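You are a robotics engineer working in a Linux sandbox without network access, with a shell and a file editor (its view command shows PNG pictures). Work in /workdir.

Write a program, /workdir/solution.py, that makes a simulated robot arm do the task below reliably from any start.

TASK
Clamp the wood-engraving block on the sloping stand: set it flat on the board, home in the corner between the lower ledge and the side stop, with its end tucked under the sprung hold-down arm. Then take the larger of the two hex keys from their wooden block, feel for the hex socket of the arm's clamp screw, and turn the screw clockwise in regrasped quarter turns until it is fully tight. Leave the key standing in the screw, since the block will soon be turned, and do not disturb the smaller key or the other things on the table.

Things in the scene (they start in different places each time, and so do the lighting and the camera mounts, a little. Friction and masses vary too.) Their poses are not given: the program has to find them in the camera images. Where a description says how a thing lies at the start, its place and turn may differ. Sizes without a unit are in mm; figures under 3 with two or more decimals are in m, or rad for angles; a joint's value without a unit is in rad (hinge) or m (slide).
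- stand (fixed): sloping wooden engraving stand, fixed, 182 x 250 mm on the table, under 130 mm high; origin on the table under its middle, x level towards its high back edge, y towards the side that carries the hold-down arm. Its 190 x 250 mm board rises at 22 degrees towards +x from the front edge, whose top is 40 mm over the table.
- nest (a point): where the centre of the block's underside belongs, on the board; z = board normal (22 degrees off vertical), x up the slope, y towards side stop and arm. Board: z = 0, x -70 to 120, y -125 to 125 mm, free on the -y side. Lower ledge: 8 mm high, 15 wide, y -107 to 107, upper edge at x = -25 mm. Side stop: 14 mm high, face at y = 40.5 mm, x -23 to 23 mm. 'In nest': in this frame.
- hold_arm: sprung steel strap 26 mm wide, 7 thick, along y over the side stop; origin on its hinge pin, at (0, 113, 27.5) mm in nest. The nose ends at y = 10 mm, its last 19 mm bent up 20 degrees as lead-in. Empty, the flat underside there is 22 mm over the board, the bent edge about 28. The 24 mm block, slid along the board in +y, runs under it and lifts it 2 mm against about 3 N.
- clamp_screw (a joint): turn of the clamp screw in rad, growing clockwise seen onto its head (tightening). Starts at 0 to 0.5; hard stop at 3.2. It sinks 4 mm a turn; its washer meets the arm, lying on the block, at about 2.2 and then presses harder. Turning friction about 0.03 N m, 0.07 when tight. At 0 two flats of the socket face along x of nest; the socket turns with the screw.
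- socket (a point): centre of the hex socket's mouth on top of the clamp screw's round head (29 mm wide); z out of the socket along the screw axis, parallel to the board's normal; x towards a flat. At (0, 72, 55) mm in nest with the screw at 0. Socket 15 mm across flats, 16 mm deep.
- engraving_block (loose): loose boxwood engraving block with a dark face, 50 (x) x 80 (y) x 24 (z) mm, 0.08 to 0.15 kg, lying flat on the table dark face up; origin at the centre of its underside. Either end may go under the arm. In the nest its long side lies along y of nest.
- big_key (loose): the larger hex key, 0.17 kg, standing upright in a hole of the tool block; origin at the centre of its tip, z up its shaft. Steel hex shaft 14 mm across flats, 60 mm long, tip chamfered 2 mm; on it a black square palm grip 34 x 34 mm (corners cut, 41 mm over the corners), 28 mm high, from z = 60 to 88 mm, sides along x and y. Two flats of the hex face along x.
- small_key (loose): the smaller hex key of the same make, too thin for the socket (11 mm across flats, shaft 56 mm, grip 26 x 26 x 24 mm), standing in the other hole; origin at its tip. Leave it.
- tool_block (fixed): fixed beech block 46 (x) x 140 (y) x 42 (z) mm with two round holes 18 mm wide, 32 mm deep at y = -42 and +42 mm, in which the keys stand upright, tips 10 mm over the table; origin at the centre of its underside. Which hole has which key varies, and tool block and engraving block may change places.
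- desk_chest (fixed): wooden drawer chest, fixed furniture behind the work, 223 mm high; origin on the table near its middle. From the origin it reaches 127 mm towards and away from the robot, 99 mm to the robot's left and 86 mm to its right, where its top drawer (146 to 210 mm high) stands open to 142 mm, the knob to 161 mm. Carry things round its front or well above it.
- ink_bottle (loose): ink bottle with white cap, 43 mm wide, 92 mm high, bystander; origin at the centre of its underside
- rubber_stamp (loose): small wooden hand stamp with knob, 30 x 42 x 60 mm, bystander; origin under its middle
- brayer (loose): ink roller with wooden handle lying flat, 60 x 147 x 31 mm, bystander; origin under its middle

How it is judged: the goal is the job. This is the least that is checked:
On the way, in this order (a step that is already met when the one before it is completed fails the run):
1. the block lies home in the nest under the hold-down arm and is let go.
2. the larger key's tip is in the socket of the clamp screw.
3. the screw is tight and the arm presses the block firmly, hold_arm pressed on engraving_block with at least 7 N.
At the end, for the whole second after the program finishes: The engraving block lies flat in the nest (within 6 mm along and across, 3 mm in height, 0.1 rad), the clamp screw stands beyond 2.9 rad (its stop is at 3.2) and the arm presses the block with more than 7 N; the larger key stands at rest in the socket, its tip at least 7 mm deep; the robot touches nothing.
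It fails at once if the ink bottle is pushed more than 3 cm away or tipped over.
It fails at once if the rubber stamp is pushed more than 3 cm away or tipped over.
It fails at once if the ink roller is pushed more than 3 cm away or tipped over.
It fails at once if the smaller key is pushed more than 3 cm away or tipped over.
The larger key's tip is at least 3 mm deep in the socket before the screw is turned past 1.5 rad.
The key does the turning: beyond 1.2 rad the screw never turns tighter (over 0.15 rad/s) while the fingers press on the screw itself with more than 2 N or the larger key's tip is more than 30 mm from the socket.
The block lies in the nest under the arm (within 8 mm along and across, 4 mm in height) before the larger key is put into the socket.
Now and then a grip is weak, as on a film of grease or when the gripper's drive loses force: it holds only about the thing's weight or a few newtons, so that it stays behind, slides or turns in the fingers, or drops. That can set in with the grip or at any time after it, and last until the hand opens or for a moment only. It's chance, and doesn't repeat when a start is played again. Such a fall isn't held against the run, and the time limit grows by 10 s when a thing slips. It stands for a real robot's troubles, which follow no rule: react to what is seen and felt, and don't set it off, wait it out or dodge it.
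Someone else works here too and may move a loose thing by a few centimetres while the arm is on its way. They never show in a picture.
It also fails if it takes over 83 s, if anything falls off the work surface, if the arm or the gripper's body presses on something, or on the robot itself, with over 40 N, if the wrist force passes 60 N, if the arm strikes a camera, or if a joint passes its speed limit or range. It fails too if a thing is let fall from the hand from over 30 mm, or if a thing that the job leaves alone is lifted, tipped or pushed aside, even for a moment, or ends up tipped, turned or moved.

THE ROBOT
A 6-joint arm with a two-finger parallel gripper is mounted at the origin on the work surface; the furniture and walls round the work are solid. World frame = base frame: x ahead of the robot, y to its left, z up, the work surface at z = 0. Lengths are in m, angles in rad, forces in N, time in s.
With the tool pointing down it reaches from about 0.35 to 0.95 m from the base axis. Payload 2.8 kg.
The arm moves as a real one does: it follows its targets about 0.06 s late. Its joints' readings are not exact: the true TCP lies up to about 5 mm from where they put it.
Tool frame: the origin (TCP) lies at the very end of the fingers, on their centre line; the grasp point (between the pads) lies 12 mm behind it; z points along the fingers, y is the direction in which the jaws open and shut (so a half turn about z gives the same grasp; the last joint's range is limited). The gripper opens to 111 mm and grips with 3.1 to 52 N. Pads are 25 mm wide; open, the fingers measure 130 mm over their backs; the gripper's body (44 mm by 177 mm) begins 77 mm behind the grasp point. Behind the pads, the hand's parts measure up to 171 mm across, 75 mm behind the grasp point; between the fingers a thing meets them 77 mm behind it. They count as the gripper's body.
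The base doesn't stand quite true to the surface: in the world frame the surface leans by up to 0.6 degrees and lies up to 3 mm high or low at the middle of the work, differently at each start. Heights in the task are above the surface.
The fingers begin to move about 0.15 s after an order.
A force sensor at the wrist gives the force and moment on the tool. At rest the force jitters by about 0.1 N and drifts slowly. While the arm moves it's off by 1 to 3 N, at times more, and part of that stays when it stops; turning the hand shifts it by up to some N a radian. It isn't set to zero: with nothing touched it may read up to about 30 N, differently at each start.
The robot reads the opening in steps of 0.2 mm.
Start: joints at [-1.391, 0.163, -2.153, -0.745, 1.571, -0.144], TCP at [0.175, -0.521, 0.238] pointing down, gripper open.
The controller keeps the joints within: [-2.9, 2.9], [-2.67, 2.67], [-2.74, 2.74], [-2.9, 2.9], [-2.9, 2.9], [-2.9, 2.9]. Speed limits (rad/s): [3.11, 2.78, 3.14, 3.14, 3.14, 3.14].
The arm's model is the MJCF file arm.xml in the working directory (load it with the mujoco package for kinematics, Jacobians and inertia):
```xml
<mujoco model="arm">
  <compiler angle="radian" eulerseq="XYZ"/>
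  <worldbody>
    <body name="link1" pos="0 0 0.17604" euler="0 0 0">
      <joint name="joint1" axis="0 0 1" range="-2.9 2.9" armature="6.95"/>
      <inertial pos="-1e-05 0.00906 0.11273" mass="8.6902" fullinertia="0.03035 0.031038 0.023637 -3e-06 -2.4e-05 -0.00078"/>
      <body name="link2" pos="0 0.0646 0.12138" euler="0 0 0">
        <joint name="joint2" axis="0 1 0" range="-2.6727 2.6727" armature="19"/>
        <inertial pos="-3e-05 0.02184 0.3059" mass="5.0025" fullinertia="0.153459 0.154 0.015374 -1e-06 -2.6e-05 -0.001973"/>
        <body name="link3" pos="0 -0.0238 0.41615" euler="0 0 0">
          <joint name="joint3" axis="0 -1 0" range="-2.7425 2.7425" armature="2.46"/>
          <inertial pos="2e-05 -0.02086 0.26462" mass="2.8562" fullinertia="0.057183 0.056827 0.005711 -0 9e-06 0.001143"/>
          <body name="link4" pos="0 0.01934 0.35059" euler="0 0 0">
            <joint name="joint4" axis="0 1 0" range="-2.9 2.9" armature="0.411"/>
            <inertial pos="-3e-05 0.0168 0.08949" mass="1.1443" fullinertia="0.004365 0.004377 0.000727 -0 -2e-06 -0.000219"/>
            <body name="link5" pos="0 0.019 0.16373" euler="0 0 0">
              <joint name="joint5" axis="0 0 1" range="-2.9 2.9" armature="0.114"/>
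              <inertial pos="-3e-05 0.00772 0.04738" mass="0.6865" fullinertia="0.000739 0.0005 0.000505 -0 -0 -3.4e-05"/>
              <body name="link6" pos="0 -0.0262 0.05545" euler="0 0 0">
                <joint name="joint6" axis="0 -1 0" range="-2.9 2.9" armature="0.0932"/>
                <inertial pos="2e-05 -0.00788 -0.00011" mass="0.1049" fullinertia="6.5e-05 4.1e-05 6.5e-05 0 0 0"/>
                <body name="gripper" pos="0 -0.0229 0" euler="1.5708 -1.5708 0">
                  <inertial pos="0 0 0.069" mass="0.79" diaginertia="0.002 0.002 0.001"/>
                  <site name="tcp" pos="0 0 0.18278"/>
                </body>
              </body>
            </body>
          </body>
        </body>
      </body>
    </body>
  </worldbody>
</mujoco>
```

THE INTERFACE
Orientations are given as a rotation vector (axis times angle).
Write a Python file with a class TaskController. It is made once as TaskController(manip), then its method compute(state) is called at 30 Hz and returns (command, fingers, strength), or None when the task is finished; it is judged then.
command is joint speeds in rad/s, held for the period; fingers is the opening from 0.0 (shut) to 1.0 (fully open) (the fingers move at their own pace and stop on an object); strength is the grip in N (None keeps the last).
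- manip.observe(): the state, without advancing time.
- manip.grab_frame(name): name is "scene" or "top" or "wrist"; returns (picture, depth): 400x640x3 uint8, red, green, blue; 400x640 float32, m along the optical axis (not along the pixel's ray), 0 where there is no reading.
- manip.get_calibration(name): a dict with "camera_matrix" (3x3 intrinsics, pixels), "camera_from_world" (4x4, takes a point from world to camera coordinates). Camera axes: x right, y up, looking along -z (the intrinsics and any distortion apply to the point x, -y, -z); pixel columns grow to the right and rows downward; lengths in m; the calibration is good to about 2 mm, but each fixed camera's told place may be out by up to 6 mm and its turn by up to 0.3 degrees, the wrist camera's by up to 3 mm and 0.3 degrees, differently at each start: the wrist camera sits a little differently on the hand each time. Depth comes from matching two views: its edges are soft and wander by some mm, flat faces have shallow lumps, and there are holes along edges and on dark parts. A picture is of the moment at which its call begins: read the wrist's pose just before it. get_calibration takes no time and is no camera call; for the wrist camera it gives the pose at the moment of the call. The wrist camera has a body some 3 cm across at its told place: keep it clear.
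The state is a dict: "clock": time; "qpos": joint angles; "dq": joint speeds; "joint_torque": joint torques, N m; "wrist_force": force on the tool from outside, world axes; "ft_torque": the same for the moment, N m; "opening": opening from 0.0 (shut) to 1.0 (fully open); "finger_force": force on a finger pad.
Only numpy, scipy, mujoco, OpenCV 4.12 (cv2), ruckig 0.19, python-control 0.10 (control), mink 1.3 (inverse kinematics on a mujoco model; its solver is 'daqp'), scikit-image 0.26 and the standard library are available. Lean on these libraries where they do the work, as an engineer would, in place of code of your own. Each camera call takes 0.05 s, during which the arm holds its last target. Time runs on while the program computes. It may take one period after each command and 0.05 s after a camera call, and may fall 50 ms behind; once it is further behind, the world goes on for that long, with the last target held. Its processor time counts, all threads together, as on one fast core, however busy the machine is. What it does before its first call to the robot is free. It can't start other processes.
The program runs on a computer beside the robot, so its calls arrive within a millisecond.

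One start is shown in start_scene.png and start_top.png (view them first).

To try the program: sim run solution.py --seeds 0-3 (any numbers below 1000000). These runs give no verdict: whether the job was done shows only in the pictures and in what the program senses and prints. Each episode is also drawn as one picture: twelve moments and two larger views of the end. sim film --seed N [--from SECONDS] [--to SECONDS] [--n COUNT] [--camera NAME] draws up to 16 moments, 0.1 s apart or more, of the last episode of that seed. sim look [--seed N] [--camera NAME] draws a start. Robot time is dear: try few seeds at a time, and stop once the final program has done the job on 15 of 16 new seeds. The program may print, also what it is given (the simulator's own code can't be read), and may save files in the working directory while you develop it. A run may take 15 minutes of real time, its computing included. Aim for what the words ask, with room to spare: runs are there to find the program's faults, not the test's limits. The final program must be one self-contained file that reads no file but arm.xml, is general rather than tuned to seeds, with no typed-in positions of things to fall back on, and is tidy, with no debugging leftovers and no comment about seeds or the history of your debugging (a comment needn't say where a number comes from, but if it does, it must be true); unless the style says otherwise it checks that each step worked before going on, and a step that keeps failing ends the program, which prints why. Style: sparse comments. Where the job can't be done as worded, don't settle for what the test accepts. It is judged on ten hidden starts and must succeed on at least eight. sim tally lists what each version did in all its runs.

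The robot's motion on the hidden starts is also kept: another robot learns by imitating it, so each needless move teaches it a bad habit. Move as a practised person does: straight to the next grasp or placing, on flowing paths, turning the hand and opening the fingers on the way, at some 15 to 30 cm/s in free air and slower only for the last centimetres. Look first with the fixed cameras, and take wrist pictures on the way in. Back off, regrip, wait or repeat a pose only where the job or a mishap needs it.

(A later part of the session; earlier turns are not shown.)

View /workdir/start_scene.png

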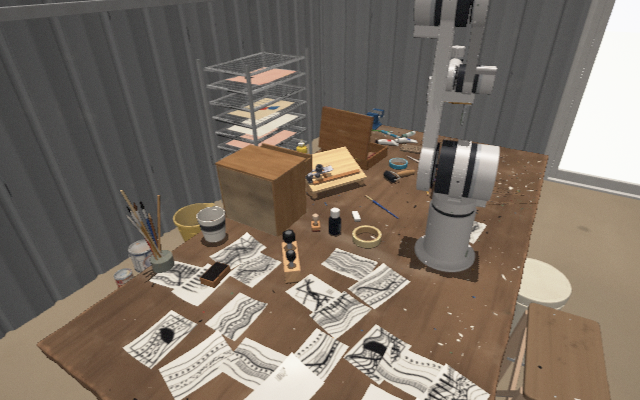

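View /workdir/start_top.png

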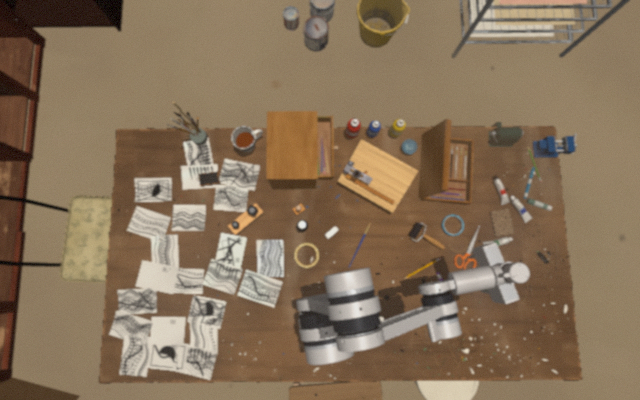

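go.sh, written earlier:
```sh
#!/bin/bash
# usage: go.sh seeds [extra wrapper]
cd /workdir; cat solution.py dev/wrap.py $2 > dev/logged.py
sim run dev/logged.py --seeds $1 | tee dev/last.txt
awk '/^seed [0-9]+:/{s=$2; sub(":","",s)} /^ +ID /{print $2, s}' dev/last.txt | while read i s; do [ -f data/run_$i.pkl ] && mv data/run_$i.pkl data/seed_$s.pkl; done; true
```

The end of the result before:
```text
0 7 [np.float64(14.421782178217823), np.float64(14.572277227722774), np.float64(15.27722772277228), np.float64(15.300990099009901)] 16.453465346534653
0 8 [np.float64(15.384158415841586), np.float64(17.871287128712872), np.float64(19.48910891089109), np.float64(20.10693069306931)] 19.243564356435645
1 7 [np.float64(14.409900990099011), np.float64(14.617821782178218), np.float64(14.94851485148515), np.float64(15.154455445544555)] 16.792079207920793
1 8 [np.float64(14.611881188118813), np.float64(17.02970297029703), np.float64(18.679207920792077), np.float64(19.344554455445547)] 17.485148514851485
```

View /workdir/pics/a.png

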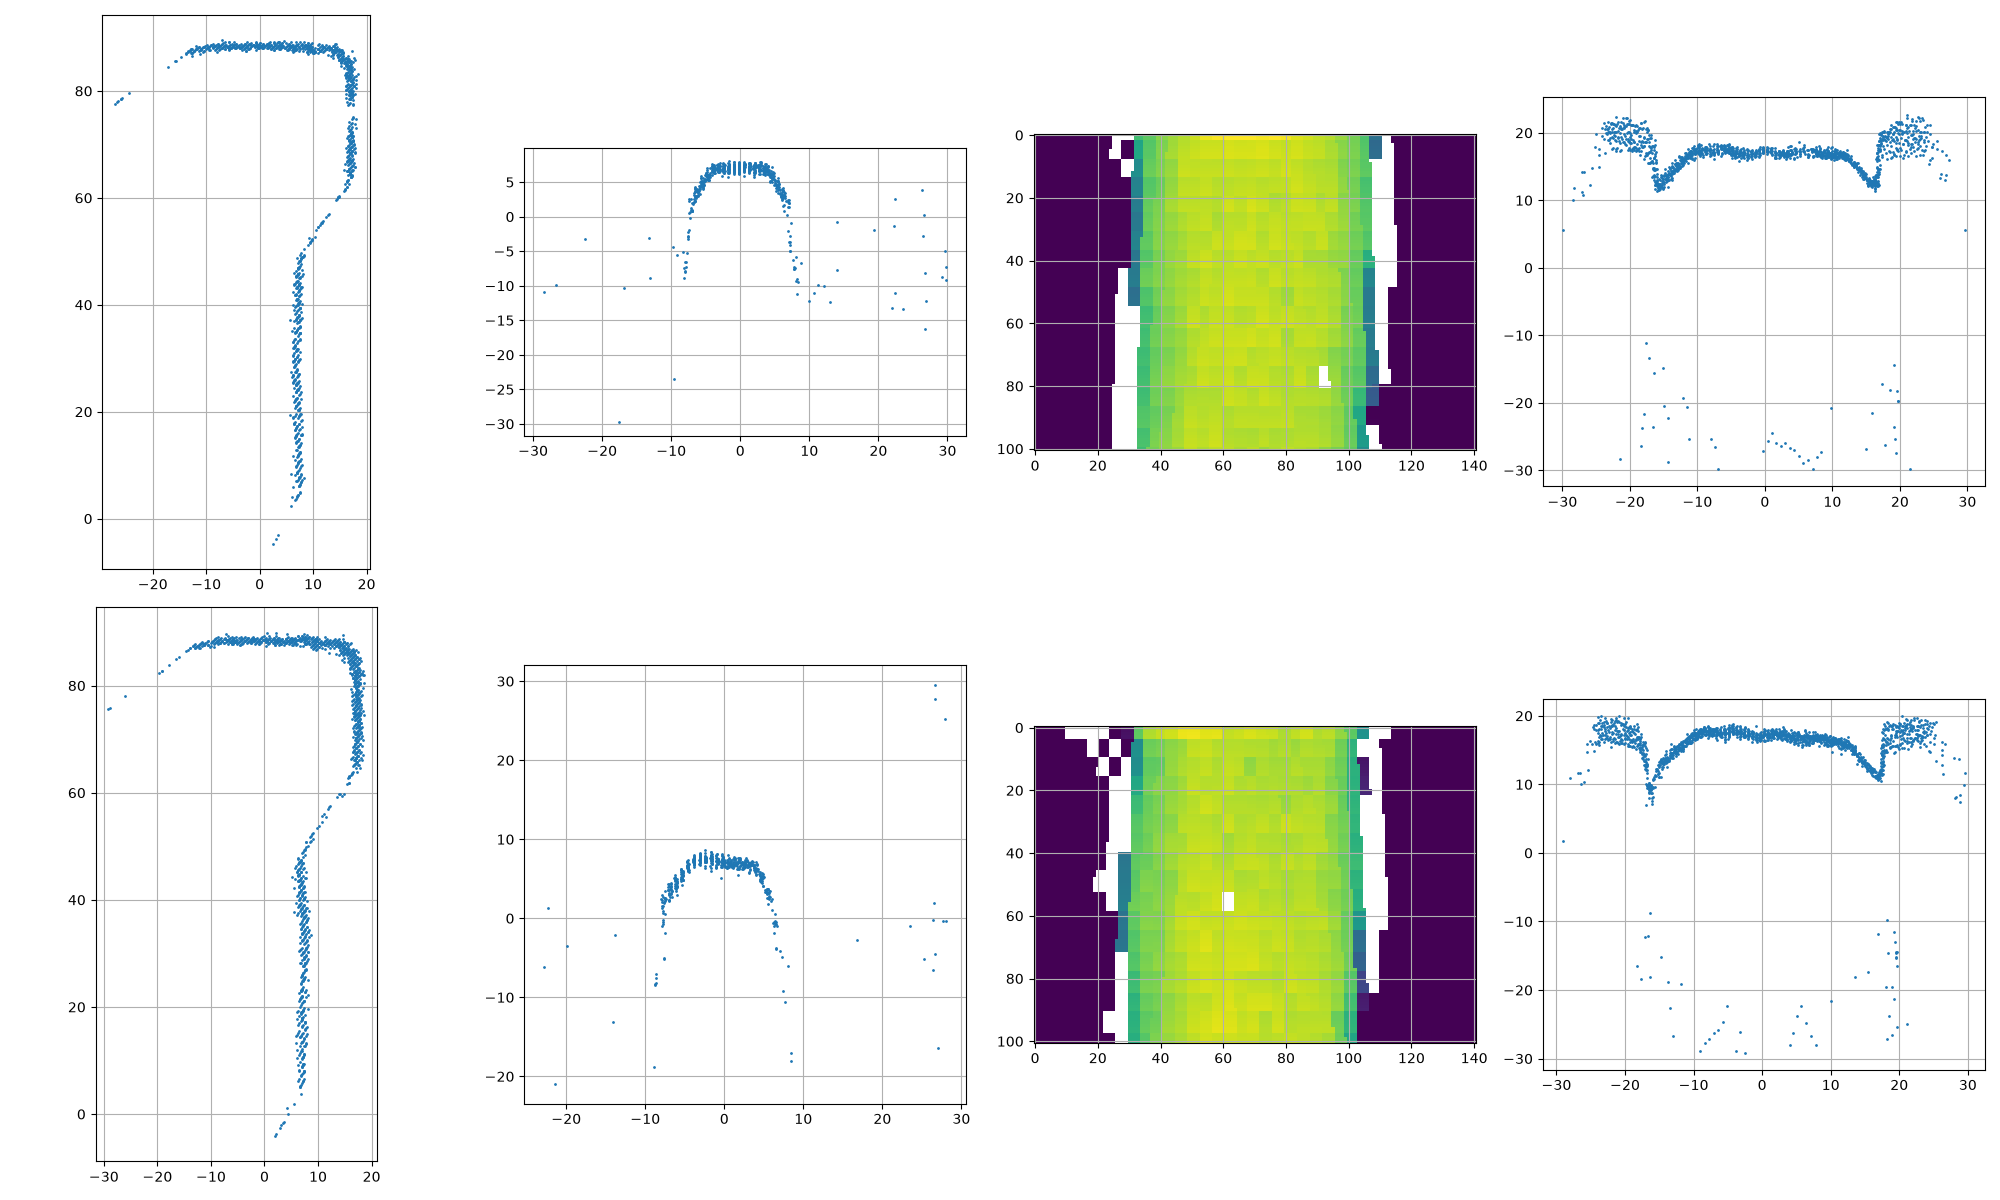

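```bash
cd /workdir; python - <<'E'
s=open('solution.py').read()
def rep(a,b):
    global s
    assert s.count(a)==1,(s.count(a),a); s=s.replace(a,b)
def between(a,b,new):
    global s
    i=s.index(a); j=s.index(b,i) if b else len(s); s=s[:i]+new+s[j:]
rep('''BODY_FACE, BODY_EDGE = 0.022, -0.096
''','''BODY_FACE, BODY_EDGE = 0.022, -0.096
FORCE_SENSOR = np.array([0.0, 0.0, -0.183])
SERVO_STIFFNESS = np.array([2600.0, 4400.0, 2330.0, 730.0, 330.0, 210.0])
SERVO_LAG = 0.052
JOINT_FRICTION = np.array([15.0, 22.0, 10.5, 4.2, 0.9, 0.7])
''')
rep("BLOCK_GRIP, KEY_GRIP = 40.0, 45.0","BLOCK_GRIP, KEY_GRIP = 30.0, 40.0")
between("def key_grip","def screw_head",'''def key_grip(x, y):
    return np.maximum(0.707 * (np.abs(x) + np.abs(y)) - 0.0205, rectangle(x, y, KEY_WIDTH / 2, KEY_WIDTH / 2))


def key_top(x, y):
    return key_grip(x, y) + 0.001


def block_outline(x, y):
    return rectangle(x, y, BLOCK[0] / 2, BLOCK[1] / 2)


''')
rep('''def block_outline(x, y):
    return rectangle(x, y, BLOCK[0] / 2, BLOCK[1] / 2)


def see_block''','def see_block')
rep("np.hypot(x, y) - 0.0074","np.hypot(x, y) - 0.0073")
rep('''        return frame.moved(m.x, m.y, turn=m.turn), m.error
''','''        # Seen aslant, the top of the near wall passes for a part of the face.
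        eye = frame.into(self.camera.p) - [m.x, m.y, 0]
        x, y = [m.x, m.y] - 0.75 * drop * eye[:2] / eye[2]
        return frame.moved(x, y, turn=m.turn), m.error
''')
between("def see_key","def see_socket",'''def see_key(view, near, reach):
    top = see_table(view, near).moved(z=KEY_TOP)
    face, error = view.face(top, key_top, 0.022, reach, np.radians(np.arange(-50, 51, 10)), 0.0015)
    if error > 0.42:
        raise Mishap("the larger key is not in the tool block")
    face, error = view.face(face, key_top, 0.022, 0.005, np.radians(np.arange(-16, 17, 4)), 0.0007)
    print("key error", error)
    return face.moved(z=-KEY_LENGTH)


''')
between("def see_held_key","# ---------------------------------------------------------------- motion",'''def fit_key(view, guess, half_width):
    """The key near a guess whose x faces the camera, from the points within half_width of its xz plane."""
    middle = np.array([0.0, 0.0, 0.074])
    p = view.points(guess, (-0.035, -half_width, 0.018), (0.035, half_width, 0.115))
    if len(p) < 200:
        raise Mishap("the key is not in view")
    p = p[::max(len(p) // 800, 1)] - middle

    def misfit(v):
        return np.r_[key_solid((p - v[:3]) @ rot(*v[3:]) + middle), 0.01 * v[3:]]

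    v = np.zeros(6)
    for scale in (0.003, 0.0006):
        v = least_squares(misfit, v, loss="soft_l1" if scale > 0.001 else "cauchy", f_scale=scale,
                          x_scale=(1, 1, 1, 20, 20, 50), max_nfev=10).x
    print("key fit", v, np.mean(np.abs(misfit(v)) < 0.0012))
    if np.mean(np.abs(misfit(v)) < 0.0012) < 0.6:
        raise Mishap("the key is not where it should be")
    return Frame(guess.out(middle + v[:3]), guess.R @ rot(*v[3:])).moved(z=-middle[2])


def see_flats(view, key):
    """The turn from the key frame's x to a flat of the shaft: none or a quarter."""
    x, y, _ = view.points(key, (0.0, -0.0055, 0.018), (0.012, 0.0055, 0.042)).T
    spread = [np.std(hexagon(x, y, 0.014)), np.std(hexagon(y, x, 0.014))]
    print("flats", np.array(spread) * 1e3)
    return QUARTER * np.argmin(spread)


''')
rep('''    def margin(self, q):''','''    def torques(self, q, dq, ddq):
        data = self.state.data
        self.state.update(q)
        data.qvel[:], data.qacc[:] = dq, ddq
        mujoco.mj_comVel(self.model, data)
        torques = np.zeros(6)
        mujoco.mj_rne(self.model, data, 1, torques)
        return torques + self.model.dof_armature * ddq

    def margin(self, q):''')
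rep("min_distance_from_limits=0.012","min_distance_from_limits=0.02")
rep('''class Stroke:''','''class Servo:
    """Leads the joints' targets by what their friction and inertia would otherwise leave them behind."""

    def __init__(self, arm, q):
        self.arm = arm
        self.q, self.dq, self.target = q.copy(), np.zeros(6), q.copy()
        self.heading, self.windup, self.inertia = np.zeros(6), np.zeros(6), np.zeros(6)

    def speeds(self, q, state):
        now, rest = state["qpos"], np.zeros(6)
        pull = (state["joint_torque"] - self.arm.torques(now, state["dq"], rest)) / SERVO_STIFFNESS
        self.windup += 0.3 * (now + pull + SERVO_LAG * state["dq"] - self.target - self.windup)
        self.heading = np.clip(self.heading + (q - self.q) / 0.0008, -1, 1)
        dq = (q - self.q) / DT
        self.inertia += 0.5 * (self.arm.torques(q, rest, (dq - self.dq) / DT) - self.arm.torques(q, rest, rest) - self.inertia)
        lead = (0.9 * JOINT_FRICTION * self.heading + self.inertia) / SERVO_STIFFNESS - self.windup
        bound = self.arm.model.jnt_range[:, 1] - 0.004
        speeds = np.clip((np.clip(q + np.clip(lead, -0.025, 0.025), -bound, bound) - self.target) / DT, -2.5, 2.5)
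        self.q, self.dq, self.target = q, dq, self.target + speeds * DT
        return speeds


class Stroke:''')
between("    def amend","    def halt",'''    def amend(self, x):
        """Shift the goal to x, beginning at once. After a big shift, the strokes not yet begun wait for it."""
        stroke = Stroke(x - self.goal, FAST, 0.9)
        stroke.start = self.time
        if np.linalg.norm(stroke.delta[:3]) > 0.012 or abs(stroke.delta[5]) > 0.25:
            waiting = [s for s in self.strokes if s.start > self.time]
            delay = max(0.0, stroke.end - 0.25 - min([s.start for s in waiting], default=np.inf))
            for s in waiting:
                s.start += delay
        self.strokes.append(stroke)

''')
between("        speeds = (self.arm.solve","# ---------------------------------------------------------------- the job",'''        change = self.arm.solve(hand_frame(x, self.point), self.q) - self.q
        self.q = self.q + change / max(1.0, np.abs(change).max() / (2.2 * DT))
        return self.q


''')
rep('''            self.motion = Motion(self.arm, state["qpos"])
''','''            self.motion, self.servo = Motion(self.arm, state["qpos"]), Servo(self.arm, state["qpos"])
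''')
rep("return self.motion.step(), self.fingers","return self.servo.speeds(self.motion.step(), state), self.fingers")
rep("self.motion = None\n","self.motion = self.servo = None\n")
between("    def take_block","    def run(self)",'''    def take_block(self):
        m = self.motion
        grasp = self.block_grasp(self.block)
        self.travel(np.r_[grasp[:2], TRAVEL_HEIGHT, grasp[3:]], TRAVEL_HEIGHT)
        m.then(raised(grasp, 0.025), 0.2)
        m.then(grasp, SLOW)
        self.fingers = 0.074 / STROKE
        yield from self.follow(1.05)
        self.block = see_block(self.look(), self.block)
        yield
        grasp = self.block_grasp(self.block)
        m.amend(grasp)
        self.tare()
        yield from self.follow(0.2, limit=10.0)
        yield from self.grip(BLOCK[0], BLOCK_GRIP)
        m.steer_by(hand_frame(grasp).into(self.block.p))
        return grasp[6]

    def seat_block(self, lean):
        m = self.motion

        def over(z):
            return pose(self.nest.moved(0.003, -0.037, z, QUARTER), lean)

        height = TRAVEL_HEIGHT - BLOCK_PINCH
        m.then(np.r_[m.goal[:2], height, m.goal[3:]])
        self.travel(over(0.09), height)
        m.then(over(0.03), 0.12)
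        m.then(over(0.002), SLOW)
        yield from self.follow(1.15)
        view = self.look()
        self.nest, self.screw = see_nest(view, self.nest)
        lean = self.adopt(view, see_held_block(view, self.held_guess(view, lean)))
        m.amend(over(0.002))
        yield from self.follow(0.25)
        self.tare()
        yield from self.follow(0.15)

        # Down on the board, against the ledge, and along both into the corner.
        touched = False
        for _ in range(round(6 / DT)):
            f, p = self.force @ self.nest.R, self.nest.into(self.held_point())
            touched = touched or f[2] > 2.5
            if p[1] > -0.004 and f[1] < -10.0 or f[1] < -18.0 or p[2] < -0.008 or p[1] > 0.006:
                break
            v = np.array([0.0, 0.0, -0.007])
            if touched:
                v[0] = -0.008 if p[0] > 0.0007 and f[0] < 2.5 else np.clip(0.0005 * (f[0] - 3.0), -0.01, 0.01)
                v[1] = np.clip(3.5 * (-0.002 - p[1]), 0.007, 0.06)
                v[2] = np.clip(0.0003 * (f[2] - 3.0), -0.01, 0.01)
            m.drift[:3] = self.nest.R @ v
            yield from self.tick()
        m.halt()
        m.amend(m.goal + np.r_[self.nest.R @ [0.0003, -0.001, 0], 0, 0, 0, 0])
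        yield from self.release(0.066)
        m.steer_by(np.zeros(3))
        view = self.look()
        self.nest, self.screw = see_nest(view, self.nest)
        face, error = view.face(self.nest.moved(z=BLOCK[2]), block_outline, 0.048, 0.012, np.radians(np.arange(-6, 7, 3)), 0.0015)
        print("block in nest", self.nest.into(face.p), wrap(face.yaw - self.nest.yaw), error, "screw", self.screw)
        m.then(raised(m.goal + np.r_[self.nest.R[:, 2] * 0.04, 0, 0, 0, 0], 0.05))

    # the key

    def key_grasp(self, key):
        ahead = np.arctan2(key.p[1], key.p[0])
        poses = [pose(key.moved(z=KEY_SHAFT, turn=k * QUARTER), KEY_LEAN) for k in range(4)]
        return max(poses, key=lambda x: min(self.clearance(x, 0.06), 0.025) - 0.005 * abs(x[5] - ahead))

    def take_key(self):
        m = self.motion
        grasp = self.key_grasp(self.key)
        self.travel(np.r_[grasp[:2], TRAVEL_HEIGHT + 0.02, grasp[3:]], TRAVEL_HEIGHT)
        m.then(raised(grasp, 0.045), 0.15)
        m.then(grasp, SLOW + 0.02)
        self.fingers = 0.066 / STROKE
        yield from self.follow(1.15)
        self.key = see_key(self.look(), self.key.p, 0.1)
        yield
        grasp = self.key_grasp(self.key)
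        print("key yaw to tool block", wrap(self.key.yaw - self.tool_block.yaw, QUARTER), grasp - m.goal)
        m.amend(grasp)
        self.tare()
        yield from self.follow(0.2, limit=10.0)
        yield from self.grip(KEY_WIDTH, KEY_GRIP)
        m.steer_by(hand_frame(grasp).into(self.key.p))
        self.flats = QUARTER * round(wrap(self.tool_block.yaw - grasp[5]) / QUARTER)
        m.then(m.goal + np.r_[self.key.R[:, 2] * 0.125, 0, 0, 0, 0], 0.2)
        return KEY_LEAN

    def insert_key(self, lean):
        m = self.motion
        mouth = self.nest.moved(0, SOCKET_Y, SOCKET_Z - SCREW_PITCH * self.screw)
        skew = 0.0

        def over(z):
            turn = 0.8 + wrap(-self.screw - self.flats - 0.8, SIXTH)
            return pose(mouth.moved(z=z, turn=turn - skew), lean)

        self.travel(over(0.06), 0.135)
        m.then(over(0.02), 0.1)
        m.then(over(0.001), 0.04)
        yield from self.follow(0.95)
        view = self.look()
        seen = see_socket(view, mouth, 0.006)
        print("socket shift", mouth.into(seen.p), wrap(mouth.yaw - seen.yaw - self.screw, SIXTH))
        mouth = Frame(seen.p, mouth.R)
        guess = self.held_guess(view, lean)
        key = fit_key(view, guess, 0.0155)
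        flats = see_flats(view, key)
        print("flats", flats, self.flats)
        self.flats = flats
        lean, skew = self.adopt(view, key), np.arcsin(guess.R[:, 1] @ key.R[:, 0])
        m.amend(over(0.001))
        yield from self.follow(0.2)
        self.tare()
        for k in range(round(6 / DT)):
            f, p = self.force @ mouth.R, mouth.into(self.held_point())
            if p[2] < -0.013 and f[2] > 4.0 or p[2] < -0.017:
                break
            push = np.clip(4.0 * (p[2] + 0.014), 0.005, 0.02)
            v = np.r_[0.0007 * (f[:2] - np.clip(f[:2], -1.0, 1.0)), np.clip(0.002 * (f[2] - 6.0), -1, 0.003)]
            v[2] = -push if f[2] < 1.5 else max(v[2], -push)
            m.drift[:3] = mouth.R @ v
            m.drift[5] = -0.4 if f[2] > 4.0 and p[2] > -0.004 else 0.0
            yield from self.tick()
        m.halt()
        print("inserted", p, m.goal[5] - over(0)[5])
        view = self.look()
        key = fit_key(view, self.held_guess(view, lean), 0.0155)
        print("tip", mouth.into(key.p))
        if mouth.into(key.p)[2] > -0.01:
            raise Stop("no socket")
        self.screw += 0.25 + wrap(mouth.yaw - key.yaw - self.flats - self.screw - 0.25, SIXTH)
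        return mouth

    def twist(self, angle, speed):
        m = self.motion
        m.then(m.goal - [0, 0, 0, 0, 0, angle, 0], 0.18 * speed)

    def torque(self, mouth):
        w = self.wrenches[-1] - self.zero
        sensor = self.arm.hand(self.state["qpos"]).out(FORCE_SENSOR)
        return (w[3:] + np.cross(sensor - mouth.p, w[:3])) @ mouth.R[:, 2]

    def tighten(self, mouth):
        m = self.motion
        for _ in range(6):
            left = SCREW_STOP + BACKLASH - self.screw
            start = m.goal[5]
            m.amend(np.r_[m.goal[:3], tilt_to(mouth.R[:, 2]), m.goal[5:]])
            m.strokes[-1], upright = None, m.strokes[-1]
            m.strokes.pop()
            if left > QUARTER + 0.25:
                self.twist(QUARTER, 1.3)
            else:
                self.twist(max(left - 0.2, 0), 1.3)
                self.twist(0.45, 0.35)
            m.strokes.append(upright)
            tight = False
            while m.remaining > 0.1 and not tight:
                f = self.force @ mouth.R
                v = np.r_[0.0008 * (f[:2] - np.clip(f[:2], -1.5, 1.5)), 0.0004 * (f[2] - 1.0)]
                m.drift[:3] = mouth.R @ v
                yield from self.tick()
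                tight = self.torque(mouth) > (0.35 if start - m.now[5] > left - 0.35 else 0.9)
            if tight:
                m.halt()
                self.twist(-0.04, 1.0)
            m.drift[:] = 0
            print("turned", start - m.goal[5], left, tight)
            yield from self.release(0.06)
            view = self.look()
            guess = self.held_guess(view, m.goal[6])
            key = fit_key(view, guess, 0.022)
            self.screw += start - m.goal[5] - wrap(key.yaw - guess.yaw)
            print("screw", self.screw, "tip", mouth.into(key.p))
            if tight:
                return
            m.then(pose(key.moved(turn=QUARTER), m.goal[6]), 0.3)
            yield from self.follow(0.25)
            self.tare()
            yield from self.grip(KEY_WIDTH, KEY_GRIP)

''')
rep('''def rectangle(''','''def raised(x, by):
    return x + [0, 0, by, 0, 0, 0, 0]


def rectangle(''')
rep("FAST, SLOW = 0.28, 0.12","FAST, SLOW = 0.28, 0.07")
rep('''    def columns(''','''    def larger_key(self, tool_block):
        def bulk(key):
            top = self.columns(key.p, 0.026)[:, 2]
            return np.maximum(top - 0.045, 0).sum()

        return max((tool_block.moved(0, y, KEY_TOP - KEY_LENGTH) for y in (-0.042, 0.042)), key=bulk)

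    def columns(''')
rep('''        yield
        self.tare()
        try:''','''        self.key = self.survey.larger_key(self.tool_block)
        yield
        self.tare()
        try:''')
rep("            self.look()\n","            self.look()\n")
open('solution.py','w').write(s)
E
sed -i 's/qc=m.q.copy()/qc=m.q.copy(),target=s.servo.target.copy()/' dev/wrap.py; dev/go.sh 0-1; python dev/plot.py 1; python dev/plot.py 1 20 31 a;  python dev/plot.py 1 9 14 c
```

View /workdir/pics/b.png

View /workdir/pics/a.png

View /workdir/pics/c.png

```text
seed 0: ran (30.6 s, 0.15 s of it while the program computed)
  peaks (forces smoothed over 0.04 s; joint_speed as a share of its limit): {'wrist_N': 12.95, 'joint_speed': 0.45}
  printed:
    ID 41633
    block in nest [0.0004 0.0003 0.024 ] 0.003190291721069549 0.2908146505487037 screw 0.36109081594726533
    key error 0.24003015
    key yaw to tool block 0.349133699002 [-0.0023  0.0032  0.0064  0.0183 -0.0007  0.3491  0.    ]
    socket shift [0.0007 0.0024 0.0003] 0.009013945945759994
    key fit [-0.0019  0.0008 -0.001  -0.0051  0.0079  0.0284] 0.8879120879120879
    flats [0.3743 0.6303]
    flats 0.0 0.0
    inserted [-0.0003 -0.0007 -0.016 ] -0.013333332951317528
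    key fit [ 0.     -0.0012  0.0001  0.0246  0.0046  0.0086] 0.8848346636259977
    tip [-0.0009 -0.0004 -0.0159]
    turned 1.5707963267948966 2.9491706067077748 False
    key fit [-0.0041 -0.0058 -0.0004  0.0795 -0.0931  0.2412] 0.8778877887788779
    screw 1.722898156732314 tip [ 0.0018 -0.0017 -0.016 ]
    turned 1.24080649257321 1.6171018432676862 True
    key fit [-0.0094 -0.0019 -0.0006  0.0132 -0.1145  0.2797] 0.8833693304535637
    screw 2.686404225596675 tip [ 0.0014 -0.0016 -0.0164]
seed 1: ran (25.41 s, 0.16 s of it while the program computed)
  peaks (forces smoothed over 0.04 s; joint_speed as a share of its limit): {'wrist_N': 39.81, 'joint_speed': 0.42}
  printed:
    ID 11864
    block in nest [-0.0001  0.0003  0.024 ] 0.001099659011428944 0.2669957758539443 screw 0.38912889579503984
    key error 0.2212528
    key yaw to tool block -0.30185277417171674 [ 0.0059 -0.0043  0.0022  0.0086  0.0041 -0.3019  0.    ]
    socket shift [0.0014 0.0008 0.0003] -0.06109927097273998
    key fit [-0.0017  0.     -0.0008 -0.011  -0.0073 -0.0319] 0.8995771670190275
    flats [0.4554 0.5963]
    flats 0.0 0.0
    inserted [-0.0005 -0.0007 -0.016 ] -1.1102230246251565e-16
    key fit [ 0.      0.0016  0.0001 -0.0234  0.0019 -0.0077] 0.8822916666666667
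    tip [-0.0005 -0.0009 -0.0158]
    turned 0.11555277777779766 2.970754405466156 True
    key fit [-0.0036  0.0089 -0.0018 -0.0611 -0.1103  0.0181] 0.8824175824175824
    screw 0.46333362072240775 tip [ 0.0007 -0.0008 -0.0153]
    Stopped: the hand met something
seed 0 drawn, picture: /workdir/pics/film_44_0.png
seed 1 drawn, picture: /workdir/pics/film_44_1.png
2 run
```

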